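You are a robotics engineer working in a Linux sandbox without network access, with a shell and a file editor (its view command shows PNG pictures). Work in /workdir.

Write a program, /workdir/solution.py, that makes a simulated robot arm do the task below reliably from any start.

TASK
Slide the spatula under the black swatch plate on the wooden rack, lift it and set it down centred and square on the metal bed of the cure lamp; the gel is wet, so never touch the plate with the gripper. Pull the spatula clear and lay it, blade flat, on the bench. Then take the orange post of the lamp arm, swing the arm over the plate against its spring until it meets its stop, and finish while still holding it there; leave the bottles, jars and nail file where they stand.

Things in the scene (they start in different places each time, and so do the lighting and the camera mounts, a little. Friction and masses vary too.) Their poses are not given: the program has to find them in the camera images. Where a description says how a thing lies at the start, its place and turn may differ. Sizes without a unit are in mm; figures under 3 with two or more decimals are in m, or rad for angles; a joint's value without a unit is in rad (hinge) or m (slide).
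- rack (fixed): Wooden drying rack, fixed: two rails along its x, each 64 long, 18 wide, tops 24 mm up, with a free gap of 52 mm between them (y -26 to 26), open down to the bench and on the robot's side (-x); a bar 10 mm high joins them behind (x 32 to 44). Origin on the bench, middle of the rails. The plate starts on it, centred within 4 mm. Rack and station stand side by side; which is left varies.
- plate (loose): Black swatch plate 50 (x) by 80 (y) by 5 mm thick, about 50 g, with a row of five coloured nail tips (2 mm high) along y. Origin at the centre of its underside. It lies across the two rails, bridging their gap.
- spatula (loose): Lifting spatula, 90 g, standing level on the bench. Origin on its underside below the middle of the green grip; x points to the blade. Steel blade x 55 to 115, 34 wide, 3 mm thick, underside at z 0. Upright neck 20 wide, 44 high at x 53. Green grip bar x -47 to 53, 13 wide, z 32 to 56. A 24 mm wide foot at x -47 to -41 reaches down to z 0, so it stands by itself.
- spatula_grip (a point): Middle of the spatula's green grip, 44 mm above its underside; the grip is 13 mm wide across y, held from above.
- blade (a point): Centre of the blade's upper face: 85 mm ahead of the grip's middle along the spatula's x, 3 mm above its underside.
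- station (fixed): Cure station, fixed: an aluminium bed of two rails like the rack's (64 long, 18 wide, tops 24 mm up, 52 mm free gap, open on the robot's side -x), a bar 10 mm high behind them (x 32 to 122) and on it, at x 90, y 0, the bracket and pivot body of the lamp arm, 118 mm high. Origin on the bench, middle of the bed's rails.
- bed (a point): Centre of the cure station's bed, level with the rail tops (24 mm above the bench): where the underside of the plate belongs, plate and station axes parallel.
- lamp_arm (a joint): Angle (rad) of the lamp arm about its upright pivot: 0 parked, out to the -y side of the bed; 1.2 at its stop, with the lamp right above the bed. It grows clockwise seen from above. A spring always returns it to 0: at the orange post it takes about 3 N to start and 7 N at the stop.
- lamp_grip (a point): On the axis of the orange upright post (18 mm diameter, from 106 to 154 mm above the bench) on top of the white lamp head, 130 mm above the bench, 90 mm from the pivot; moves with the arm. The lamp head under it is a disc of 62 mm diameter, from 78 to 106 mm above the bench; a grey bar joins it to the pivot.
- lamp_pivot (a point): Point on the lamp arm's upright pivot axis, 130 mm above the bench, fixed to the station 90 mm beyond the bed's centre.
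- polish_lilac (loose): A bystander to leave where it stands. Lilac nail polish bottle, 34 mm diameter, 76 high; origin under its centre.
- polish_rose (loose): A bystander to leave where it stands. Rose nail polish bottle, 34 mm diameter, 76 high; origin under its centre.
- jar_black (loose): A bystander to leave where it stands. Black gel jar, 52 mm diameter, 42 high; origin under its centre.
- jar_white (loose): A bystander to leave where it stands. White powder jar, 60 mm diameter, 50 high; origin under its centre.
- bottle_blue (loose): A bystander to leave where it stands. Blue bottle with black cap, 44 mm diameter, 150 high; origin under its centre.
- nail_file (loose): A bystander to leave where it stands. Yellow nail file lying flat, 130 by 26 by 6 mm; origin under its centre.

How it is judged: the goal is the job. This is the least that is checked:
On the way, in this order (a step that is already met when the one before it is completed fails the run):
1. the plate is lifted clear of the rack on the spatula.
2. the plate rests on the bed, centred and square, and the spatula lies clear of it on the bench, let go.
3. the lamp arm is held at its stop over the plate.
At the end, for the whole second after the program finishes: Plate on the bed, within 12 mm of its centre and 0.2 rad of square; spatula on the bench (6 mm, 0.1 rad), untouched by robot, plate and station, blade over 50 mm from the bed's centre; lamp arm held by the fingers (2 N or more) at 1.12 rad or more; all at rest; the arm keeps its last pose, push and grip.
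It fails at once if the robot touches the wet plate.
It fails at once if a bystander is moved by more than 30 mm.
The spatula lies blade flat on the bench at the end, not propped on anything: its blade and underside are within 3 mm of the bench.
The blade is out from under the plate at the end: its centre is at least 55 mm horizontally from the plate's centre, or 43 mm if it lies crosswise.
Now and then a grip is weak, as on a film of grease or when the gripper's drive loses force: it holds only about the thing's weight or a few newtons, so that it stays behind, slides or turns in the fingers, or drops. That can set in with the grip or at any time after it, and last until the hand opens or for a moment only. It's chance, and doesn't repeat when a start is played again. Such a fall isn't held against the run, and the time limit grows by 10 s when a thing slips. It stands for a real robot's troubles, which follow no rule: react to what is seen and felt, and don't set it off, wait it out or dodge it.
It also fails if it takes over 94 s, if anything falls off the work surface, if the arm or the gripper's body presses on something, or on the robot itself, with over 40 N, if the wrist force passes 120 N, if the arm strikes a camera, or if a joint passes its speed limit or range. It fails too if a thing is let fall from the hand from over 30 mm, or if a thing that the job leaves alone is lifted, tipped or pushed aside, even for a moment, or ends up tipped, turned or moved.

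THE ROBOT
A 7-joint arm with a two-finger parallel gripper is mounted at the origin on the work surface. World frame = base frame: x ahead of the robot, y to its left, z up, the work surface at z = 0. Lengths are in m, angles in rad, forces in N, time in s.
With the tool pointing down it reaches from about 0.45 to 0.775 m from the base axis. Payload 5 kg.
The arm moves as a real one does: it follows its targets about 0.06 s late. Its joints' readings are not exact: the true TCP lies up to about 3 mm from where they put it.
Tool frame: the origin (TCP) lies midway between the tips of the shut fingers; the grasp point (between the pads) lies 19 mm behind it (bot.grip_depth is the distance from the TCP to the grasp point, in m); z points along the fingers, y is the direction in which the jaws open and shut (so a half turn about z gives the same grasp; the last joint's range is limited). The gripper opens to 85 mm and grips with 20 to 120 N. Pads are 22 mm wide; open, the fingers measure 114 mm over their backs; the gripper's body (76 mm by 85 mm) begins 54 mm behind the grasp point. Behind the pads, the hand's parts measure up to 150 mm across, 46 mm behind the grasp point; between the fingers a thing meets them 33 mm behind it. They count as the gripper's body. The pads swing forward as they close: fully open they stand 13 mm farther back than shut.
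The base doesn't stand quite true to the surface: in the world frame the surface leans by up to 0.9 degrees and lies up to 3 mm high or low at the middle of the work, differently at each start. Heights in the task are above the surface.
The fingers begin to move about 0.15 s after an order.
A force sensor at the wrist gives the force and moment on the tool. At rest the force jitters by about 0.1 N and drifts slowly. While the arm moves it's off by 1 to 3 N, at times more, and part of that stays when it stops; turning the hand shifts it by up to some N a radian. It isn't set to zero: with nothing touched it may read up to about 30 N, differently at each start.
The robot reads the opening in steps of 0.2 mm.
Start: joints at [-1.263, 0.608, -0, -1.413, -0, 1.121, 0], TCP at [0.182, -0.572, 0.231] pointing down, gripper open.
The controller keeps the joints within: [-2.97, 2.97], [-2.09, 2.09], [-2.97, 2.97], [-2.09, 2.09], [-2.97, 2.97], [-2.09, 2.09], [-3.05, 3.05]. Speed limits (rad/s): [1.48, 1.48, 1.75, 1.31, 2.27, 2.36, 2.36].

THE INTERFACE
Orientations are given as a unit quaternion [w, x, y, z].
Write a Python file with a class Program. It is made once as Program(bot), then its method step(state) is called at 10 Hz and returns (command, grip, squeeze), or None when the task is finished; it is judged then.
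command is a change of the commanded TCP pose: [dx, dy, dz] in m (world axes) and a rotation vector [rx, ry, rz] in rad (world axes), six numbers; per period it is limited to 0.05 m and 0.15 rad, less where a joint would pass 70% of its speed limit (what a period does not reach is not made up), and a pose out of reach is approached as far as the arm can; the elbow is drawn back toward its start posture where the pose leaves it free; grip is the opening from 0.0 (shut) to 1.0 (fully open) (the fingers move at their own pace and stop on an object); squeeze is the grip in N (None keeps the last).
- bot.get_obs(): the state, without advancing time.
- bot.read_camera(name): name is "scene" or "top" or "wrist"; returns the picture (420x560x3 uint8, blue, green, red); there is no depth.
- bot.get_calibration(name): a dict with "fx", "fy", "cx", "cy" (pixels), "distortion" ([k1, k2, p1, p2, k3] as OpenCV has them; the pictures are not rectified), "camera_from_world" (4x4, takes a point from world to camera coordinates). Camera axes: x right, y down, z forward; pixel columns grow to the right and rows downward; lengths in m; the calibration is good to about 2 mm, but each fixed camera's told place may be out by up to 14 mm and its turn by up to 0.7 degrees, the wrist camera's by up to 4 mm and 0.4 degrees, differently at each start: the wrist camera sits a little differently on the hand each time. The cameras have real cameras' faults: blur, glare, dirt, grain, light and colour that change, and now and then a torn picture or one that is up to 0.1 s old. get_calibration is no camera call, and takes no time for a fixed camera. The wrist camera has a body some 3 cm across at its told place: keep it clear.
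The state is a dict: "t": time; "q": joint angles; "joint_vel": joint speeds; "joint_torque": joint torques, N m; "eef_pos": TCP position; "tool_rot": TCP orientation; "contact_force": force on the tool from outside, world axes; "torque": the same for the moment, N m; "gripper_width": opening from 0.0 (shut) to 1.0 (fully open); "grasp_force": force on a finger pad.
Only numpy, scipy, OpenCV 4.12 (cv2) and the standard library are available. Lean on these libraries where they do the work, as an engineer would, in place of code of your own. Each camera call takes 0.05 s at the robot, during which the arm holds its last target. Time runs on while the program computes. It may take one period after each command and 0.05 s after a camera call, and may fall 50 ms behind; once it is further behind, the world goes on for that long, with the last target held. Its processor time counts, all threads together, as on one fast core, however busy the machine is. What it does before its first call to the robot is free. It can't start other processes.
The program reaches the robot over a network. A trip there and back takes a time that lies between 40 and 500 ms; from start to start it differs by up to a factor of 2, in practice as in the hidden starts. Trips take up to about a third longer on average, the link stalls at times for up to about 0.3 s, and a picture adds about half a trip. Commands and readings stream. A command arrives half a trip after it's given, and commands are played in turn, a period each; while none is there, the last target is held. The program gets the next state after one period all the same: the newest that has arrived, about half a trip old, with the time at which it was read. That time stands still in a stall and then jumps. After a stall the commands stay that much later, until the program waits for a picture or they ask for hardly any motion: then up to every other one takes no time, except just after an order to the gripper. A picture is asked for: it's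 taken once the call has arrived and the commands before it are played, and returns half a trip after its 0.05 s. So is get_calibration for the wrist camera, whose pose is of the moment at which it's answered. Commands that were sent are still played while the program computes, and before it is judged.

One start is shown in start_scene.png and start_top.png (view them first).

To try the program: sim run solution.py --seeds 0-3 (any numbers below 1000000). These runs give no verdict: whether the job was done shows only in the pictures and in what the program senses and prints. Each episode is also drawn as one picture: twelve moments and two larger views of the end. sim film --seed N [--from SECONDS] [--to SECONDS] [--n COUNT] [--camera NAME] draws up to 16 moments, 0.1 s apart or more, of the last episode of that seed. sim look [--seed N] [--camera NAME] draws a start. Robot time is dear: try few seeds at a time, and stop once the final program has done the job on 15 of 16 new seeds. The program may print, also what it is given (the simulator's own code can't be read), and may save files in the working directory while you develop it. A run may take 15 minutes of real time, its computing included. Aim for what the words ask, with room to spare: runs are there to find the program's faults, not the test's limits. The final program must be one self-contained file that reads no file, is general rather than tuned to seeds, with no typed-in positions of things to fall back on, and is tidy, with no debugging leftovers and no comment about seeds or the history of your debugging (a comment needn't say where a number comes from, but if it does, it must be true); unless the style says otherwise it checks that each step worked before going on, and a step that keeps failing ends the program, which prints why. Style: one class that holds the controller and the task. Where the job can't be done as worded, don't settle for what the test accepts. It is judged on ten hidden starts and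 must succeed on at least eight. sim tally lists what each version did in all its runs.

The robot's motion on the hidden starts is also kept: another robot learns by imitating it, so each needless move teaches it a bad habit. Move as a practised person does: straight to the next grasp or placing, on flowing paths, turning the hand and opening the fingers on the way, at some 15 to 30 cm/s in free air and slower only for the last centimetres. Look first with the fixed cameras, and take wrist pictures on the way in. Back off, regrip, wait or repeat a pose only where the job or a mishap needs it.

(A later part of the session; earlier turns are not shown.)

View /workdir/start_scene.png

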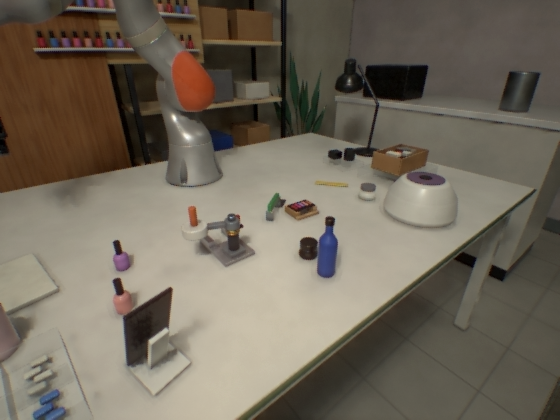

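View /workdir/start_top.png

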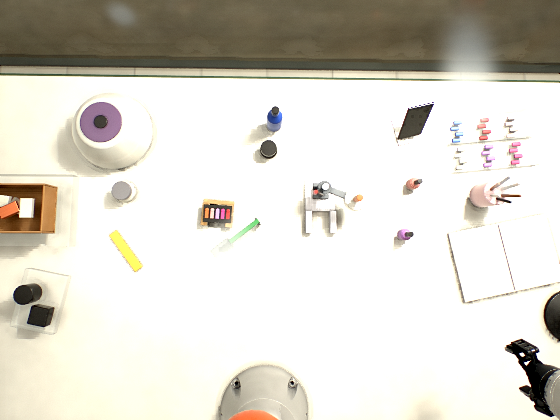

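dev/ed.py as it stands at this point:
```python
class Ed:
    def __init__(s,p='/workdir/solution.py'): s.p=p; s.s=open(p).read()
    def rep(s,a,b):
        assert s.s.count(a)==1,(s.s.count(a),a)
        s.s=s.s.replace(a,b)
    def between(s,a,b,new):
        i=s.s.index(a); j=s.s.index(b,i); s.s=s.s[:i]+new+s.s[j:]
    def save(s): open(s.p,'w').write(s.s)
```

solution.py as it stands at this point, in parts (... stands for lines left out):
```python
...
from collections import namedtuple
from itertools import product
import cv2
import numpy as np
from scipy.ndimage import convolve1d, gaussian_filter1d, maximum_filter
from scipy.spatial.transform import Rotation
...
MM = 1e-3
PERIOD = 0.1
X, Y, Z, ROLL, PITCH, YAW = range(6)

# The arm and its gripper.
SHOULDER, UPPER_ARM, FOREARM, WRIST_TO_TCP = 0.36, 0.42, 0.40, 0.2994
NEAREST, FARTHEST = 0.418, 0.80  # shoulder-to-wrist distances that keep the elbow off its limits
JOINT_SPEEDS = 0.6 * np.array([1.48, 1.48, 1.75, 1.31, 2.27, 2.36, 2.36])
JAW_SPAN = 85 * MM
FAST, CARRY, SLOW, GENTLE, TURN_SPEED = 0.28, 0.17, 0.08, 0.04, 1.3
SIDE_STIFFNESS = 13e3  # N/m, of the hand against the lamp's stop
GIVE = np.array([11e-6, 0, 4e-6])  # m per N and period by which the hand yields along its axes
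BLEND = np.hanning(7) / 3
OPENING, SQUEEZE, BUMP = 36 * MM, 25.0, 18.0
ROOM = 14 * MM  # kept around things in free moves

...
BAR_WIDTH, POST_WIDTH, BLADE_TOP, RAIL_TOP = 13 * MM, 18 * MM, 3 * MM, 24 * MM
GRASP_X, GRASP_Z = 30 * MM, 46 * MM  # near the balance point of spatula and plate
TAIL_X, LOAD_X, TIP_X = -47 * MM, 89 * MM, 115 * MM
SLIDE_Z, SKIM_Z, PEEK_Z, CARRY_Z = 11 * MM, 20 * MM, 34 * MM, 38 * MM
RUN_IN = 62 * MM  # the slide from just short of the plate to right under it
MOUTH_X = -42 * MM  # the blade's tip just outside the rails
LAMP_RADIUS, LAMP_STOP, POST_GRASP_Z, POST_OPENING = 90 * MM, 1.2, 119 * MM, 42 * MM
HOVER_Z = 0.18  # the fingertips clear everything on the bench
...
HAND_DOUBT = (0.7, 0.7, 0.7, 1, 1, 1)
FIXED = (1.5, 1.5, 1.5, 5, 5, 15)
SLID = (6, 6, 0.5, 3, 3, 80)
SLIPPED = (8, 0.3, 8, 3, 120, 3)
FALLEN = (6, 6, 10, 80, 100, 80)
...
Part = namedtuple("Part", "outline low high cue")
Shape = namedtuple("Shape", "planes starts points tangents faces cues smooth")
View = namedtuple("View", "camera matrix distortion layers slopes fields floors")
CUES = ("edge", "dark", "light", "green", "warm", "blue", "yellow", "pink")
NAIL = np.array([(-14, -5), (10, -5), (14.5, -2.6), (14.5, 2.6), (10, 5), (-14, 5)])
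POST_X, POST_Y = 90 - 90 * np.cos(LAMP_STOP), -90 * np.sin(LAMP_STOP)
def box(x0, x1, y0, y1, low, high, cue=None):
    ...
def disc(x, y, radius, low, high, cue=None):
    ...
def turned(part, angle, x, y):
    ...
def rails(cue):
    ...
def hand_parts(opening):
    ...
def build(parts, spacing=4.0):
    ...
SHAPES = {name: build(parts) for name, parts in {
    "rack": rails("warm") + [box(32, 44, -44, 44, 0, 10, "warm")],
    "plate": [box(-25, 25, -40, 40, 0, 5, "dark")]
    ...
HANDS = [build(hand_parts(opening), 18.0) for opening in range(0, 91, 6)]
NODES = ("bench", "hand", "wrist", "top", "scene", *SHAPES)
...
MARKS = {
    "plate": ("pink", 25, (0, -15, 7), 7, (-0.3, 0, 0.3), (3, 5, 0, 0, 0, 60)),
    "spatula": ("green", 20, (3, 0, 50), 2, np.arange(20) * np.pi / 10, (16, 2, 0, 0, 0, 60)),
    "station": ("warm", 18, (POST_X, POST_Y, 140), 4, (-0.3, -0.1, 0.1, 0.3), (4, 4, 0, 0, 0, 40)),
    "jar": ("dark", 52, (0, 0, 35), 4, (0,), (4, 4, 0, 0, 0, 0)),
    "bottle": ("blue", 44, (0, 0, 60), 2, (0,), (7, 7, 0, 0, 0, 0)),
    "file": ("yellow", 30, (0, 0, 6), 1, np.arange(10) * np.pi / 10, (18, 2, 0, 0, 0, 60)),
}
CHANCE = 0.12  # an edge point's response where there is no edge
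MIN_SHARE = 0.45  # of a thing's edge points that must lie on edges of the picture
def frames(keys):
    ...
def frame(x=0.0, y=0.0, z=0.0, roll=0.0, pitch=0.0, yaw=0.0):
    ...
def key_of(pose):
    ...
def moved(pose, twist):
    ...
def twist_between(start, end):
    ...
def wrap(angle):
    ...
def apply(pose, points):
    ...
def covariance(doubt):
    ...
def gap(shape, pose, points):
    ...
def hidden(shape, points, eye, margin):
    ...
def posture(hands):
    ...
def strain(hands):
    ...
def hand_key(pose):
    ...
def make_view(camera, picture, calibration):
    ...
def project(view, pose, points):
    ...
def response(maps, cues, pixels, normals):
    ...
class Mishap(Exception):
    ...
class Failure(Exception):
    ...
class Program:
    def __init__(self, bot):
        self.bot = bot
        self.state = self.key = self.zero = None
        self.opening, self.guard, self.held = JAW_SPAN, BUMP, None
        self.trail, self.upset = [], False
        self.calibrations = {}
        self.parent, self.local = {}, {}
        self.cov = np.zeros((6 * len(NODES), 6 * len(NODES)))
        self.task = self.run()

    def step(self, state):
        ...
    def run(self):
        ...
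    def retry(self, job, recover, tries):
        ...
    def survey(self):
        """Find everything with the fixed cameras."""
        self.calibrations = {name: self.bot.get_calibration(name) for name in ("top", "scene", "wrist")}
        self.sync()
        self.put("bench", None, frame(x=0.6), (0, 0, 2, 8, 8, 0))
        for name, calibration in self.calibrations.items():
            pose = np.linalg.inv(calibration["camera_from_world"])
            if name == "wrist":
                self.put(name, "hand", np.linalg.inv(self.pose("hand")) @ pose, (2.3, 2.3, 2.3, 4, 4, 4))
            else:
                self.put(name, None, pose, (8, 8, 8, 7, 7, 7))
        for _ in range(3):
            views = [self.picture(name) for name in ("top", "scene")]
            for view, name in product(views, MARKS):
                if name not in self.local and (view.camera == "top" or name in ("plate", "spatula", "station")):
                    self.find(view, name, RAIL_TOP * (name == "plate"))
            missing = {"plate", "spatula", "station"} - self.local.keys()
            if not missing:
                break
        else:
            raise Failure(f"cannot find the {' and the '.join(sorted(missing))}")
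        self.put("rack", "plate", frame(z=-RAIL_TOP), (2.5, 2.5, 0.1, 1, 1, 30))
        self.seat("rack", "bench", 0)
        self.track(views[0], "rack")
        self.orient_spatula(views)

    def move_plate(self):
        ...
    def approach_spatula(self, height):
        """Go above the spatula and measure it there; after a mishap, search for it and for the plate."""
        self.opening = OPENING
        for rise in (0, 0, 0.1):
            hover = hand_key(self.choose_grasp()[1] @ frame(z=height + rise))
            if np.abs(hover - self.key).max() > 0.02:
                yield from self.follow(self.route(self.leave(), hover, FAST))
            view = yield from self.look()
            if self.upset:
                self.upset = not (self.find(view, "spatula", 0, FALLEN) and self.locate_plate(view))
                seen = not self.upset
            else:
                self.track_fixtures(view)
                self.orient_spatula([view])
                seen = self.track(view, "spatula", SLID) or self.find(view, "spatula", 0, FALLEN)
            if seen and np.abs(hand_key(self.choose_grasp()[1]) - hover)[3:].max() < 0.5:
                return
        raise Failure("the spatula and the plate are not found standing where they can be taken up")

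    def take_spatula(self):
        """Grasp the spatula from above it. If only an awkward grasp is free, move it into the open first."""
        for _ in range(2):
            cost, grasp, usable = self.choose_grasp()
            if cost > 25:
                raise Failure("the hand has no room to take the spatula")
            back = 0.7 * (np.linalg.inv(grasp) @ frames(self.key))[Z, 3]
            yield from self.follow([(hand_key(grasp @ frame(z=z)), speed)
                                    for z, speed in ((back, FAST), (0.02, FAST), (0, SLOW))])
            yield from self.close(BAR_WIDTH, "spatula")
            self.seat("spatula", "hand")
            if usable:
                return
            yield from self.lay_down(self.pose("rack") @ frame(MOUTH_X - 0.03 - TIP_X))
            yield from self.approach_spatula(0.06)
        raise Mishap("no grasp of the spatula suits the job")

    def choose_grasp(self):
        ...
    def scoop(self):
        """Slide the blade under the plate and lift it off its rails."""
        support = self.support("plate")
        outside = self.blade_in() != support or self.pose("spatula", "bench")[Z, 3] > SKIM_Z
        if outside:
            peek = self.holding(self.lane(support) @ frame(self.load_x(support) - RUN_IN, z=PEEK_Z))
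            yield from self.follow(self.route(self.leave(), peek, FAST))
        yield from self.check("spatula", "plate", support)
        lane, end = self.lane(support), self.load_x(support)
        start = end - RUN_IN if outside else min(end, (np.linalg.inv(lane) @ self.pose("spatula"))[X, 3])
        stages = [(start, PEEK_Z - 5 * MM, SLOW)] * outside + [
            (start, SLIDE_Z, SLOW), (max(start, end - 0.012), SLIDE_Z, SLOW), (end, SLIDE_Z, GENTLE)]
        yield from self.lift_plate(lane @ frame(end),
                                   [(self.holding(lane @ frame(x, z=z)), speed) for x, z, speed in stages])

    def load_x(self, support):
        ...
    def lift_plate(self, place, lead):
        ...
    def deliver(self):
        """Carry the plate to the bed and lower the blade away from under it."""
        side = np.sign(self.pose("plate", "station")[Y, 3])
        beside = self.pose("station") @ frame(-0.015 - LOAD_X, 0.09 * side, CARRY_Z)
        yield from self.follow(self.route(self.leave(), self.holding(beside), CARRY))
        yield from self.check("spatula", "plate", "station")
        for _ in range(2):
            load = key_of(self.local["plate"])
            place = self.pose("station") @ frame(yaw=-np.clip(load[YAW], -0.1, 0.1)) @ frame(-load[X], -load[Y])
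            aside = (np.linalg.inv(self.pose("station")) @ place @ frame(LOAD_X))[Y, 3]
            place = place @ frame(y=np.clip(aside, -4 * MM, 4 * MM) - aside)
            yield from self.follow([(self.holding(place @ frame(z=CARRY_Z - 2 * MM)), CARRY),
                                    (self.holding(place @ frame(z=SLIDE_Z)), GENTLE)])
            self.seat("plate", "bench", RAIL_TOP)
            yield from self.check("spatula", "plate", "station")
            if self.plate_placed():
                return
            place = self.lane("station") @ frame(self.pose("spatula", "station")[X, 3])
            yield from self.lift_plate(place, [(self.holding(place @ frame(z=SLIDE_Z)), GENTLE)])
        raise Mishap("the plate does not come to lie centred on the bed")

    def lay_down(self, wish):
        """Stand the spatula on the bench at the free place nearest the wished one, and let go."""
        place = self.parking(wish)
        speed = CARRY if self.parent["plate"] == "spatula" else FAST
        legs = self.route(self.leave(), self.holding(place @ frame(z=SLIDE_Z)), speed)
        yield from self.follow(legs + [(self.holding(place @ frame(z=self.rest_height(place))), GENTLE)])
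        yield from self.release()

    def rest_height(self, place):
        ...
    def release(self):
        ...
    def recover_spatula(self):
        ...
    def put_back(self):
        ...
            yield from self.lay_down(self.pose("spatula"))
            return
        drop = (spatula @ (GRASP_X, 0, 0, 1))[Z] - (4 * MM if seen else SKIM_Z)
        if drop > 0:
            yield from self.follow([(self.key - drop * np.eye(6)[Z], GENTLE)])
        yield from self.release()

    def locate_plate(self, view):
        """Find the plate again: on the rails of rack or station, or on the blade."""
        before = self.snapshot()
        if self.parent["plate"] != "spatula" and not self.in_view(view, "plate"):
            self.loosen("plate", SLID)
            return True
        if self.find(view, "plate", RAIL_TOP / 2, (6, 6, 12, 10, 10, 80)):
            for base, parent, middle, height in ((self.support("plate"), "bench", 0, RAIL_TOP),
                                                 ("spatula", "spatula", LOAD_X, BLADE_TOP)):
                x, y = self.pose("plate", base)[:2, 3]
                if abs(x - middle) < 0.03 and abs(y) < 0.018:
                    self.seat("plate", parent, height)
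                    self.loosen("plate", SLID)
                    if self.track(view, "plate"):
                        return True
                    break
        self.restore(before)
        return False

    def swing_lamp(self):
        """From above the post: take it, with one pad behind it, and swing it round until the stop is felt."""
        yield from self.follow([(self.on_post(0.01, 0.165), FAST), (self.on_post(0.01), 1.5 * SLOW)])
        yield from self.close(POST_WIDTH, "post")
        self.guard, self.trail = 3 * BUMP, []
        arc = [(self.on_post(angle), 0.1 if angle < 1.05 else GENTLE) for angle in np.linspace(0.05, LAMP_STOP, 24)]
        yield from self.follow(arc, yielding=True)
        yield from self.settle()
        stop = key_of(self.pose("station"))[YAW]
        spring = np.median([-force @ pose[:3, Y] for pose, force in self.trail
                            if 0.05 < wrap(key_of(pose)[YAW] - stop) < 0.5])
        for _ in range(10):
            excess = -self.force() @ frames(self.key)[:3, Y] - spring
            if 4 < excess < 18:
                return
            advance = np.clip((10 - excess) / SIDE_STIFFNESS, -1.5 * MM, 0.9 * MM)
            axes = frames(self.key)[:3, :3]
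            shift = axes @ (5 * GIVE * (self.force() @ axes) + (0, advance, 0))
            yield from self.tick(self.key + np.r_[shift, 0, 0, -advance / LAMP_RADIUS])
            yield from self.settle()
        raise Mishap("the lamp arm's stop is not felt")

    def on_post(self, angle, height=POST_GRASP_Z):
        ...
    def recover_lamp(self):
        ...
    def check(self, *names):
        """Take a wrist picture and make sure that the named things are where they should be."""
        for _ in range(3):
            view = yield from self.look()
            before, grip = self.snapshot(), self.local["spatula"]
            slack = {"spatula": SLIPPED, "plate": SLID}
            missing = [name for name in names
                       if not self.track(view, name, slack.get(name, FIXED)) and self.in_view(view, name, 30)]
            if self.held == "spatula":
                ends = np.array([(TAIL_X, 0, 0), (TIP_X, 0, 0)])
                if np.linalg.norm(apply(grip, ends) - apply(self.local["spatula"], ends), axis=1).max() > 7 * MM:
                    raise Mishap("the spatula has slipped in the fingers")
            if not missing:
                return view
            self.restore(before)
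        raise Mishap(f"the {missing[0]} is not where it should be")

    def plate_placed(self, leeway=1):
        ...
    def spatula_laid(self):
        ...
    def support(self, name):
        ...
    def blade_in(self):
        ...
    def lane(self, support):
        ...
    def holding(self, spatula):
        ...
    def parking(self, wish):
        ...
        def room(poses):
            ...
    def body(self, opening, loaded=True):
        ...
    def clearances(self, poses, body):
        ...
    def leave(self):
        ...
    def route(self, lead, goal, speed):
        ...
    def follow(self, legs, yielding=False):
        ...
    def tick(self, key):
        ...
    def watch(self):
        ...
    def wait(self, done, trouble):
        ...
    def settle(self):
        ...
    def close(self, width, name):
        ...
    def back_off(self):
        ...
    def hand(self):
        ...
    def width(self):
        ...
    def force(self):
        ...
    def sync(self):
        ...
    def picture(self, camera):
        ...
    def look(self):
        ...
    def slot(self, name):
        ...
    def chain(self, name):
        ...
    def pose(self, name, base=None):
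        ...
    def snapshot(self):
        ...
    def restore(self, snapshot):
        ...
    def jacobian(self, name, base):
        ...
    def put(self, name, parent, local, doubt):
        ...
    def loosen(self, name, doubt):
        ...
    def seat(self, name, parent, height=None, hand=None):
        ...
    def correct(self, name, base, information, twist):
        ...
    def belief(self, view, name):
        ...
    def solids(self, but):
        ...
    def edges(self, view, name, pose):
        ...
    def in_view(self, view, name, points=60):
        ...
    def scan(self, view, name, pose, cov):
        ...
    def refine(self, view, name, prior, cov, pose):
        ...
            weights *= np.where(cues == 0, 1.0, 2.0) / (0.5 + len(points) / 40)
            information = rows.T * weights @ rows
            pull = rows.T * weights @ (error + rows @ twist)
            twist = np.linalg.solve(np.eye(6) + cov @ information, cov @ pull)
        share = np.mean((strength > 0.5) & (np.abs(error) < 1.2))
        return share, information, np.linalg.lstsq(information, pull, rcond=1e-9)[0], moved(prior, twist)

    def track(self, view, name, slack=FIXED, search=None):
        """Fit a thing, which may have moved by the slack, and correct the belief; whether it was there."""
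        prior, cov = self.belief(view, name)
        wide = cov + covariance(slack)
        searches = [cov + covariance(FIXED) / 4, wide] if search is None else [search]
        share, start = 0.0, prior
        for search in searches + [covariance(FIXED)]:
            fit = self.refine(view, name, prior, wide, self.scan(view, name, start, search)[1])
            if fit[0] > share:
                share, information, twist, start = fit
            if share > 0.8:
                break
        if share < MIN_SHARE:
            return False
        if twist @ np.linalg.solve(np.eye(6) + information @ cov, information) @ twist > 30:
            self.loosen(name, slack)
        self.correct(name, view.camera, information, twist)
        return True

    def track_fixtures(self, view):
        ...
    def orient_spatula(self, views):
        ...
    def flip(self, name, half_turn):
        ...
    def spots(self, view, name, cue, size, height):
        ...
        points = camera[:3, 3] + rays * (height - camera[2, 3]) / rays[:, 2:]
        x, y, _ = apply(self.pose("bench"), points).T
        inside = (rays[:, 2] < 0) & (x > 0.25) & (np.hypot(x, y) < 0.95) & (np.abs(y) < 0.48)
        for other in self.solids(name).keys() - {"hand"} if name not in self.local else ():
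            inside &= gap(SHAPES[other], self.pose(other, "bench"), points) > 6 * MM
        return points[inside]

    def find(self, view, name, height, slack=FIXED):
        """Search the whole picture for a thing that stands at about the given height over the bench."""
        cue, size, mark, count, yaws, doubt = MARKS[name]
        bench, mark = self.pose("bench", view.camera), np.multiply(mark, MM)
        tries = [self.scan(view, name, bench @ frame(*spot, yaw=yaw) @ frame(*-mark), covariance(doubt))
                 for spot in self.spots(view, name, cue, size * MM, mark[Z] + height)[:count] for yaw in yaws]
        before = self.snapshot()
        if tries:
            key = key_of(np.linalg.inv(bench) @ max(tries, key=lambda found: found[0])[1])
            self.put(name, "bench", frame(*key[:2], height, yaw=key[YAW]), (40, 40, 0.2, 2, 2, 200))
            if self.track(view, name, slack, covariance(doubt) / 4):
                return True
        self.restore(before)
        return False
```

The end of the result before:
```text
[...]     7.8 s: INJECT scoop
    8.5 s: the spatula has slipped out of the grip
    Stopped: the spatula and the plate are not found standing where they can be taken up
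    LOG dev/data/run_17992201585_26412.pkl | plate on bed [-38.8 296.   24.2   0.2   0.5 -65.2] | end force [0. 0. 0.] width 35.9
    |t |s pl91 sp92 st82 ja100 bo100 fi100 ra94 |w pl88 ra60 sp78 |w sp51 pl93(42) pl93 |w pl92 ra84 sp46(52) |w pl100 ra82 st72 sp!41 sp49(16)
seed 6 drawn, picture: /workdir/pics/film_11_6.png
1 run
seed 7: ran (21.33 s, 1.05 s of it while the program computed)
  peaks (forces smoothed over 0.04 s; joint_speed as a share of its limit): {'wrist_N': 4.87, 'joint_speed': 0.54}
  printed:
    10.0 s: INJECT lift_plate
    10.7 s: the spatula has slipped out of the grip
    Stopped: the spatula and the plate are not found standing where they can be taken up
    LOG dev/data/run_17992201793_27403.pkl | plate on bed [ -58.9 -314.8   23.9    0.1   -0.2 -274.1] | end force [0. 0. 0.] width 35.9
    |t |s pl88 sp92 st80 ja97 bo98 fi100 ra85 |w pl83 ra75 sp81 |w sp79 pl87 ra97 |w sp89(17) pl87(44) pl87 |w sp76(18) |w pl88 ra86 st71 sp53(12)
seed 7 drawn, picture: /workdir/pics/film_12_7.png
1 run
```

```bash
cd /workdir; python3 dev/show.py 25408 pics 6 7 8 8 8 | true; cp dev/m.png dev/a.png; python3 dev/show.py 26412 pics 3 4 5 5 5; cp dev/m.png dev/b.png; python3 dev/show.py 27403 pics 4 5 6 6 6; python3 -c "
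import cv2,numpy as np
cv2.imwrite('dev/m0.png',np.vstack([cv2.imread('dev/%s.png'%n)[:462] for n in 'abm']))"; python3 dev/show.py 27403 trace 9.5 12.5 | cut -c1-170
```

View /workdir/dev/m0.png

```text
9.54 [ 498.6 -123.    38.1] cmd-meas [18.4 -2.4 -0. ] F [0.4 0.9 0.4] M [-16.9  -7.8  -9.1] w 12.5 g 27 cpu 0.00 scoop/lift_p/follow
9.64 [ 506.1 -124.    38.1] cmd-meas [15.2 -2.   0.2] F [0.2 0.8 1.2] M [-17.6  -7.9 -11.3] w 12.5 g 27 cpu 0.00 scoop/lift_p/follow
9.74 [ 512.6 -124.9   38.1] cmd-meas [11.6 -1.5  1.4] F [-0.   0.   0.4] M [-18.8  -8.3 -11.2] w 12.5 g 27 cpu 0.00 scoop/lift_p/follow
9.84 [ 517.9 -125.6   38.1] cmd-meas [ 7.9 -1.   3.7] F [0.5 0.3 0.7] M [-16.9 -11.1 -11.1] w 12.5 g 27 cpu 0.00 scoop/lift_p/follow
9.93 [ 521.6 -126.1   38.5] cmd-meas [ 4.8 -0.6  6.7] F [ 0.8 -0.4  0.2] M [-17.9  -9.4 -10. ] w 12.5 g 27 cpu 0.00 scoop/lift_p/follow
10.03 [ 524.3 -126.4   39.7] cmd-meas [ 2.1 -0.3  9.4] F [0.3 0.6 0.3] M [-17.   -9.6 -11.4] w 12.5 g 27 cpu 0.00 scoop/lift_p/follow
10.14 [ 525.9 -126.6   42.5] cmd-meas [ 0.6 -0.1 10.6] F [ 0.1  0.6 -0. ] M [-17.5  -9.3  -9.5] w 12.5 g 25 cpu 0.00 scoop/lift_p/follow
10.24 [ 526.3 -126.7   46. ] cmd-meas [ 0.1  0.  11.1] F [0.4 0.7 0.1] M [-18.6  -9.  -11.9] w 12.5 g 25 cpu 0.00 scoop/lift_p/follow
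10.33 [ 526.4 -126.7   49.6] cmd-meas [ 0.1  0.  11.2] F [-0.   0.1  0.1] M [-18.7  -7.  -11.4] w 13.0 g 25 cpu 0.00 scoop/lift_p/follow
10.44 [ 526.4 -126.8   53.9] cmd-meas [0.  0.  9.5] F [0.1 0.5 1.2] M [-15.8  -5.5 -11. ] w 14.0 g 25 cpu 0.00 scoop/lift_p/follow
10.53 [ 526.5 -126.8   57.5] cmd-meas [0.  0.  7.2] F [0.1 0.1 1.8] M [-17.5  -6.1  -9.8] w 14.0 g 25 cpu 0.00 scoop/lift_p/follow
10.64 [ 526.5 -126.8   61.3] cmd-meas [-0.   0.1  3.8] F [0.1 0.3 2. ] M [-18.3  -7.7 -11.5] w 12.7 g 25 cpu 0.00 scoop/lift_p/follow
10.74 [ 526.5 -126.8   63.7] cmd-meas [-0.1  0.1  1.4] F [0.  0.2 1.6] M [-18.   -6.2 -11. ] w 0.3 g 25 cpu 0.00 back_o/settle
10.84 [ 526.5 -126.8   64.8] cmd-meas [-0.   0.1  0.2] F [-0.1  0.3  1.7] M [-17.8  -5.7 -10.7] w 0.0 g 25 cpu 0.00 back_o/settle
10.94 [ 526.5 -126.8   65.1] cmd-meas [-0.   0.1  1.6] F [0.3 0.3 1.4] M [-17.6  -6.8 -10.9] w 0.0 g 25 cpu 0.02 approa/follow
11.18 [ 526.5 -126.7   65.1] cmd-meas [0.  0.  8.5] F [0.4 0.4 1.5] M [-17.7  -7.3 -10.7] w 0.0 g 25 cpu 0.00 approa/follow
11.27 [ 526.4 -126.8   65.4] cmd-meas [ 0.1  0.1 22.4] F [0.1 0.2 1.2] M [-18.1  -7.2 -11.5] w 0.0 g 25 cpu 0.00 approa/follow
11.37 [ 526.3 -126.8   68.1] cmd-meas [ 0.2  0.  39.9] F [ 0.1  0.4 -0.5] M [-16.5  -6.8 -10.8] w 1.4 g 25 cpu 0.00 approa/follow
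11.37 [ 526.3 -126.8   68.1] cmd-meas [ 0.4  0.  62.6] F [ 0.1  0.4 -0.5] M [-16.5  -6.8 -10.8] w 1.4 g 25 cpu 0.00 approa/follow
11.37 [ 526.3 -126.8   68.1] cmd-meas [ 0.6  0.  83.6] F [ 0.1  0.4 -0.5] M [-16.5  -6.8 -10.8] w 1.4 g 0 cpu 0.00 approa/follow
11.68 [ 526.6 -126.8   88. ] cmd-meas [ 0.5  0.1 79.1] F [ 0.2 -0.2  1.3] M [-19.3  -6.2 -10.3] w 35.9 g 0 cpu 0.00 approa/follow
11.78 [ 526.  -126.8   95. ] cmd-meas [ 1.3  0.  79.7] F [-0.6 -0.2 -2.7] M [-19.2  -5.7 -10.1] w 35.9 g 0 cpu 0.00 approa/follow
11.88 [ 526.5 -126.8  116.3] cmd-meas [ 0.8  0.1 60.3] F [-0.5  0.8  0.3] M [-18.3  -6.6  -9.7] w 35.9 g 0 cpu 0.00 approa/follow
11.93 [ 526.7 -126.8  127.7] cmd-meas [ 0.6  0.1 48.9] F [ 0.9 -0.2  2.2] M [-19.1  -6.  -11.9] w 35.9 g 0 cpu 0.00 approa/look
12.07 [ 527.2 -126.9  157.6] cmd-meas [ 0.1  0.1 19. ] F [0.3 0.6 1.4] M [-17.1  -7.2  -9.4] w 35.9 g 0 cpu 0.00 approa/look
12.16 [ 527.4 -126.9  168.7] cmd-meas [-0.3  0.1  7.9] F [0.4 0.4 2. ] M [-17.4  -9.1 -11.8] w 35.9 g 0 cpu 0.62 approa/follow
```

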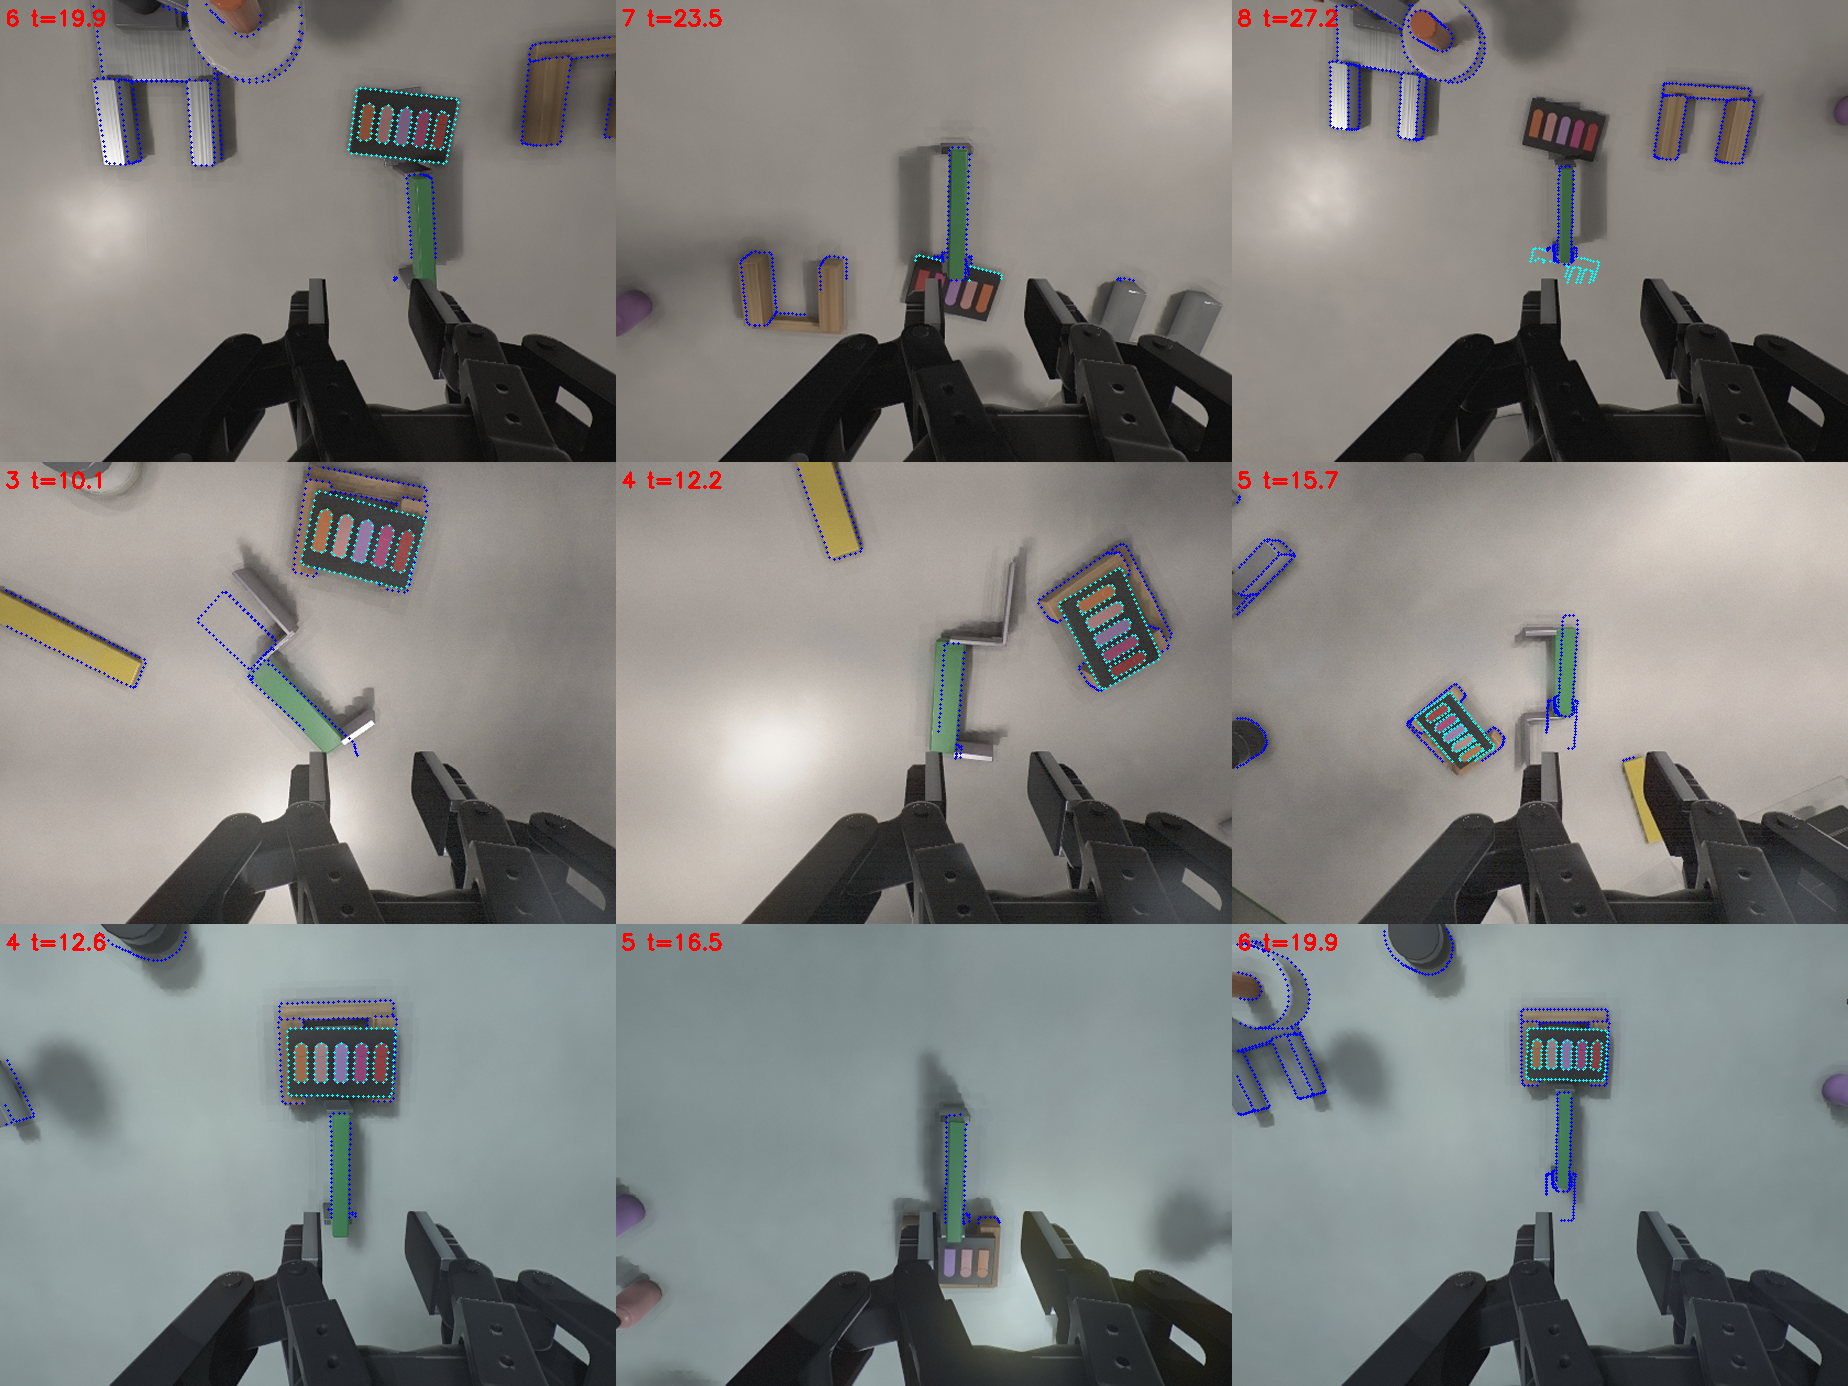

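```bash
cd /workdir; python3 - <<'E'
import sys; sys.path.insert(0,'dev')
from ed import Ed
e=Ed()
e.rep("FAST, CARRY, SLOW, GENTLE, TURN_SPEED = 0.28, 0.17,","FAST, CARRY, SLOW, GENTLE, TURN_SPEED = 0.28, 0.19,")
e.rep("self.route(self.leave(), peek, FAST)","self.route(self.leave(), peek, CARRY)")
e.rep("""        speed = CARRY if self.parent["plate"] == "spatula" else FAST
""","")
e.rep("frame(z=SLIDE_Z)), speed)\n","frame(z=SLIDE_Z)), CARRY)\n")
e.rep("self.trail, self.upset = [], False","self.trail, self.handled, self.upset = [], False, False")
e.rep("""                self.upset = not (self.find(view, "spatula", 0, FALLEN) and self.locate_plate(view))
                seen = not self.upset
            else:
                self.track_fixtures(view)
                self.orient_spatula([view])
""","""                seen = self.search_fallen(view)
                self.upset = not seen
            else:
                self.track_fixtures(view)
                if not self.handled:
                    self.orient_spatula([view])
""")
e.rep("""            self.seat("spatula", "hand")
""","""            self.seat("spatula", "hand")
            self.handled = True
""")
e.rep('raise Failure("the spatula and the plate are not found standing where they can be taken up")','raise Failure("the spatula is not found upright, or the plate is neither on rails nor on the blade")')
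e.between("    def locate_plate(","    def swing_lamp(",'''    def search_fallen(self, view):
        """Find the spatula again, upright, and the plate, on rails or on the blade; whether both are so."""
        before = self.snapshot()
        found, loose = True, False
        if self.parent["plate"] == "spatula" or self.in_view(view, "plate", 150):
            found = self.find(view, "plate", RAIL_TOP / 2, (6, 6, 12, 10, 10, 80))
            x, y = self.pose("plate", self.support("plate"))[:2, 3]
            loose = abs(x) > 0.03 or abs(y) > 0.018
            self.seat("plate", "bench", BLADE_TOP if loose else RAIL_TOP)
            self.loosen("plate", SLID)
            found = found and self.track(view, "plate")
        found = found and self.find(view, "spatula", 0, FALLEN, 0.6)
        if found and loose:
            x, y = self.pose("plate", "spatula")[:2, 3]
            found = abs(x - LOAD_X) < 0.025 and abs(y) < 0.017
            self.seat("plate", "spatula", BLADE_TOP)
        if not found:
            self.restore(before)
        return found

''')
e.rep("def find(self, view, name, height, slack=FIXED):","def find(self, view, name, height, slack=FIXED, least=MIN_SHARE):")
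e.rep("""        bench, mark = self.pose("bench", view.camera), np.multiply(mark, MM)
""","""        bench, mark = self.pose("bench", view.camera), np.multiply(mark, MM)
        if name in self.local:
            yaws = key_of(self.pose(name))[YAW] + np.arange(-4, 5) * 0.3
""")
e.rep("covariance(doubt) / 4):","covariance(doubt) / 4, least):")
e.rep("def track(self, view, name, slack=FIXED, search=None):","def track(self, view, name, slack=FIXED, search=None, least=MIN_SHARE):")
e.rep("if share < MIN_SHARE:","if share < least:")
e.between("        for _ in range(2):\n            load =","        raise Mishap(\"the plate does not come",'''        for _ in range(3):
            load = key_of(self.local["plate"])
            place = frame(yaw=-np.clip(load[YAW], -0.1, 0.1)) @ frame(-load[X], -load[Y])
            x, y = (place @ frame(LOAD_X))[:2, 3]
            place = self.pose("station") @ frame(min(4 * MM - x, 0), np.clip(y, -4 * MM, 4 * MM) - y) @ place
            yield from self.follow([(self.holding(place @ frame(z=CARRY_Z - 2 * MM)), CARRY),
                                    (self.holding(place @ frame(z=SLIDE_Z)), GENTLE)])
            self.seat("plate", "bench", RAIL_TOP)
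            yield from self.check("spatula", "plate", "station")
            if self.plate_placed():
                return
            place = self.lane("station") @ frame(self.load_x("station"))
            yield from self.lift_plate(place, [(self.holding(place @ frame(z=SLIDE_Z)), GENTLE)])
''')
e.save()
E
. dev/inj.sh; inj 5 deliver 10 3 14; inj 6 scoop 14 3 14; inj 7 lift_plate 17 3 14
```

```text
seed 5: ran (30.37 s, 2.69 s of it while the program computed)
  peaks (forces smoothed over 0.04 s; joint_speed as a share of its limit): {'wrist_N': 7.02, 'joint_speed': 0.43}
  printed:
    13.0 s: the grip has gone weak
    23.4 s: INJECT deliver
    24.1 s: the spatula has slipped out of the grip
    Stopped: the spatula is not found upright, or the plate is neither on rails nor on the blade
    LOG dev/data/run_17992203011_28520.pkl | plate on bed [  -9.4 -119.4    3.1   -0.8   -0.7    9.4] | end force [0. 0. 0.] width 35.9
    |t |s pl100 sp90 st80 ja100 bo100 fi98 ra90 |w pl91 ra77 st64 sp67 [rest 4.8] |w sp82 |w sp84(13) |w sp88 |w sp76 pl89 ra97 |w sp70 pl86 |w pl92 pl90 sp84 |w pl89 pl89 sp82 |w pl92 pl90 sp88
seed 5 drawn, picture: /workdir/pics/film_13_5.png
1 run
seed 6: ran (19.02 s, 0.97 s of it while the program computed)
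  peaks (forces smoothed over 0.04 s; joint_speed as a share of its limit): {'wrist_N': 3.76, 'joint_speed': 0.51}
  printed:
    6.8 s: the grip has gone weak
    12.9 s: INJECT scoop
    13.7 s: the spatula has slipped out of the grip
    Stopped: the spatula is not found upright, or the plate is neither on rails nor on the blade
    LOG dev/data/run_17992203341_29578.pkl | plate on bed [-40.5 297.5  24.    0.    0.  -63.2] | end force [0. 0. 0.] width 35.9
    |t |s pl91 sp92 st82 ja100 bo100 fi100 ra94 |w pl89 ra58 sp82 |w sp71 |w sp87 |w sp!47 |w sp!37 |w sp!31
seed 6 drawn, picture: /workdir/pics/film_14_6.png
1 run
seed 7: ran (16.32 s, 0.62 s of it while the program computed)
  peaks (forces smoothed over 0.04 s; joint_speed as a share of its limit): {'wrist_N': 5.86, 'joint_speed': 0.52}
  printed:
    10.0 s: INJECT lift_plate
    10.7 s: the spatula has slipped out of the grip
    Traceback (most recent call last):
      File "/workdir/dev/traced.py", line 1052, in step
        try: r=super().step(st); r=s.inject(r)
               ~~~~~~~~~~~~^^^^
      File "/workdir/dev/traced.py", line 300, in step
        return next(self.task, None)
      File "/workdir/dev/traced.py", line 308, in run
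        yield from self.retry(self.move_plate, self.recover_spatula, 5)
      File "/workdir/dev/traced.py", line 317, in retry
        yield from job()
      File "/workdir/dev/traced.py", line 356, in move_plate
        yield from self.scoop()
      File "/workdir/dev/traced.py", line 433, in scoop
        stages = [(start, PEEK_Z - 5 * MM, SLOW)] * outside + [
                 ~~~~~~~~~~~~~~~~~~~~~~~~~~~~~~~~~^~~~~~~~~
    TypeError: can't multiply sequence by non-int of type 'numpy.bool'
    
    LOG dev/data/run_17992203592_30486.pkl | plate on bed [ -53.4 -315.4   24.     0.4    0.3 -255.5] | end force [0. 0. 0.] width 12.5
    |t |s pl88 sp92 st80 ja97 bo98 fi100 ra85 |w pl81 ra75 sp84 |w sp78 pl81 ra100 |w sp94(20) |w sp82 pl83 ra75
seed 7 drawn, picture: /workdir/pics/film_15_7.png
1 run
```

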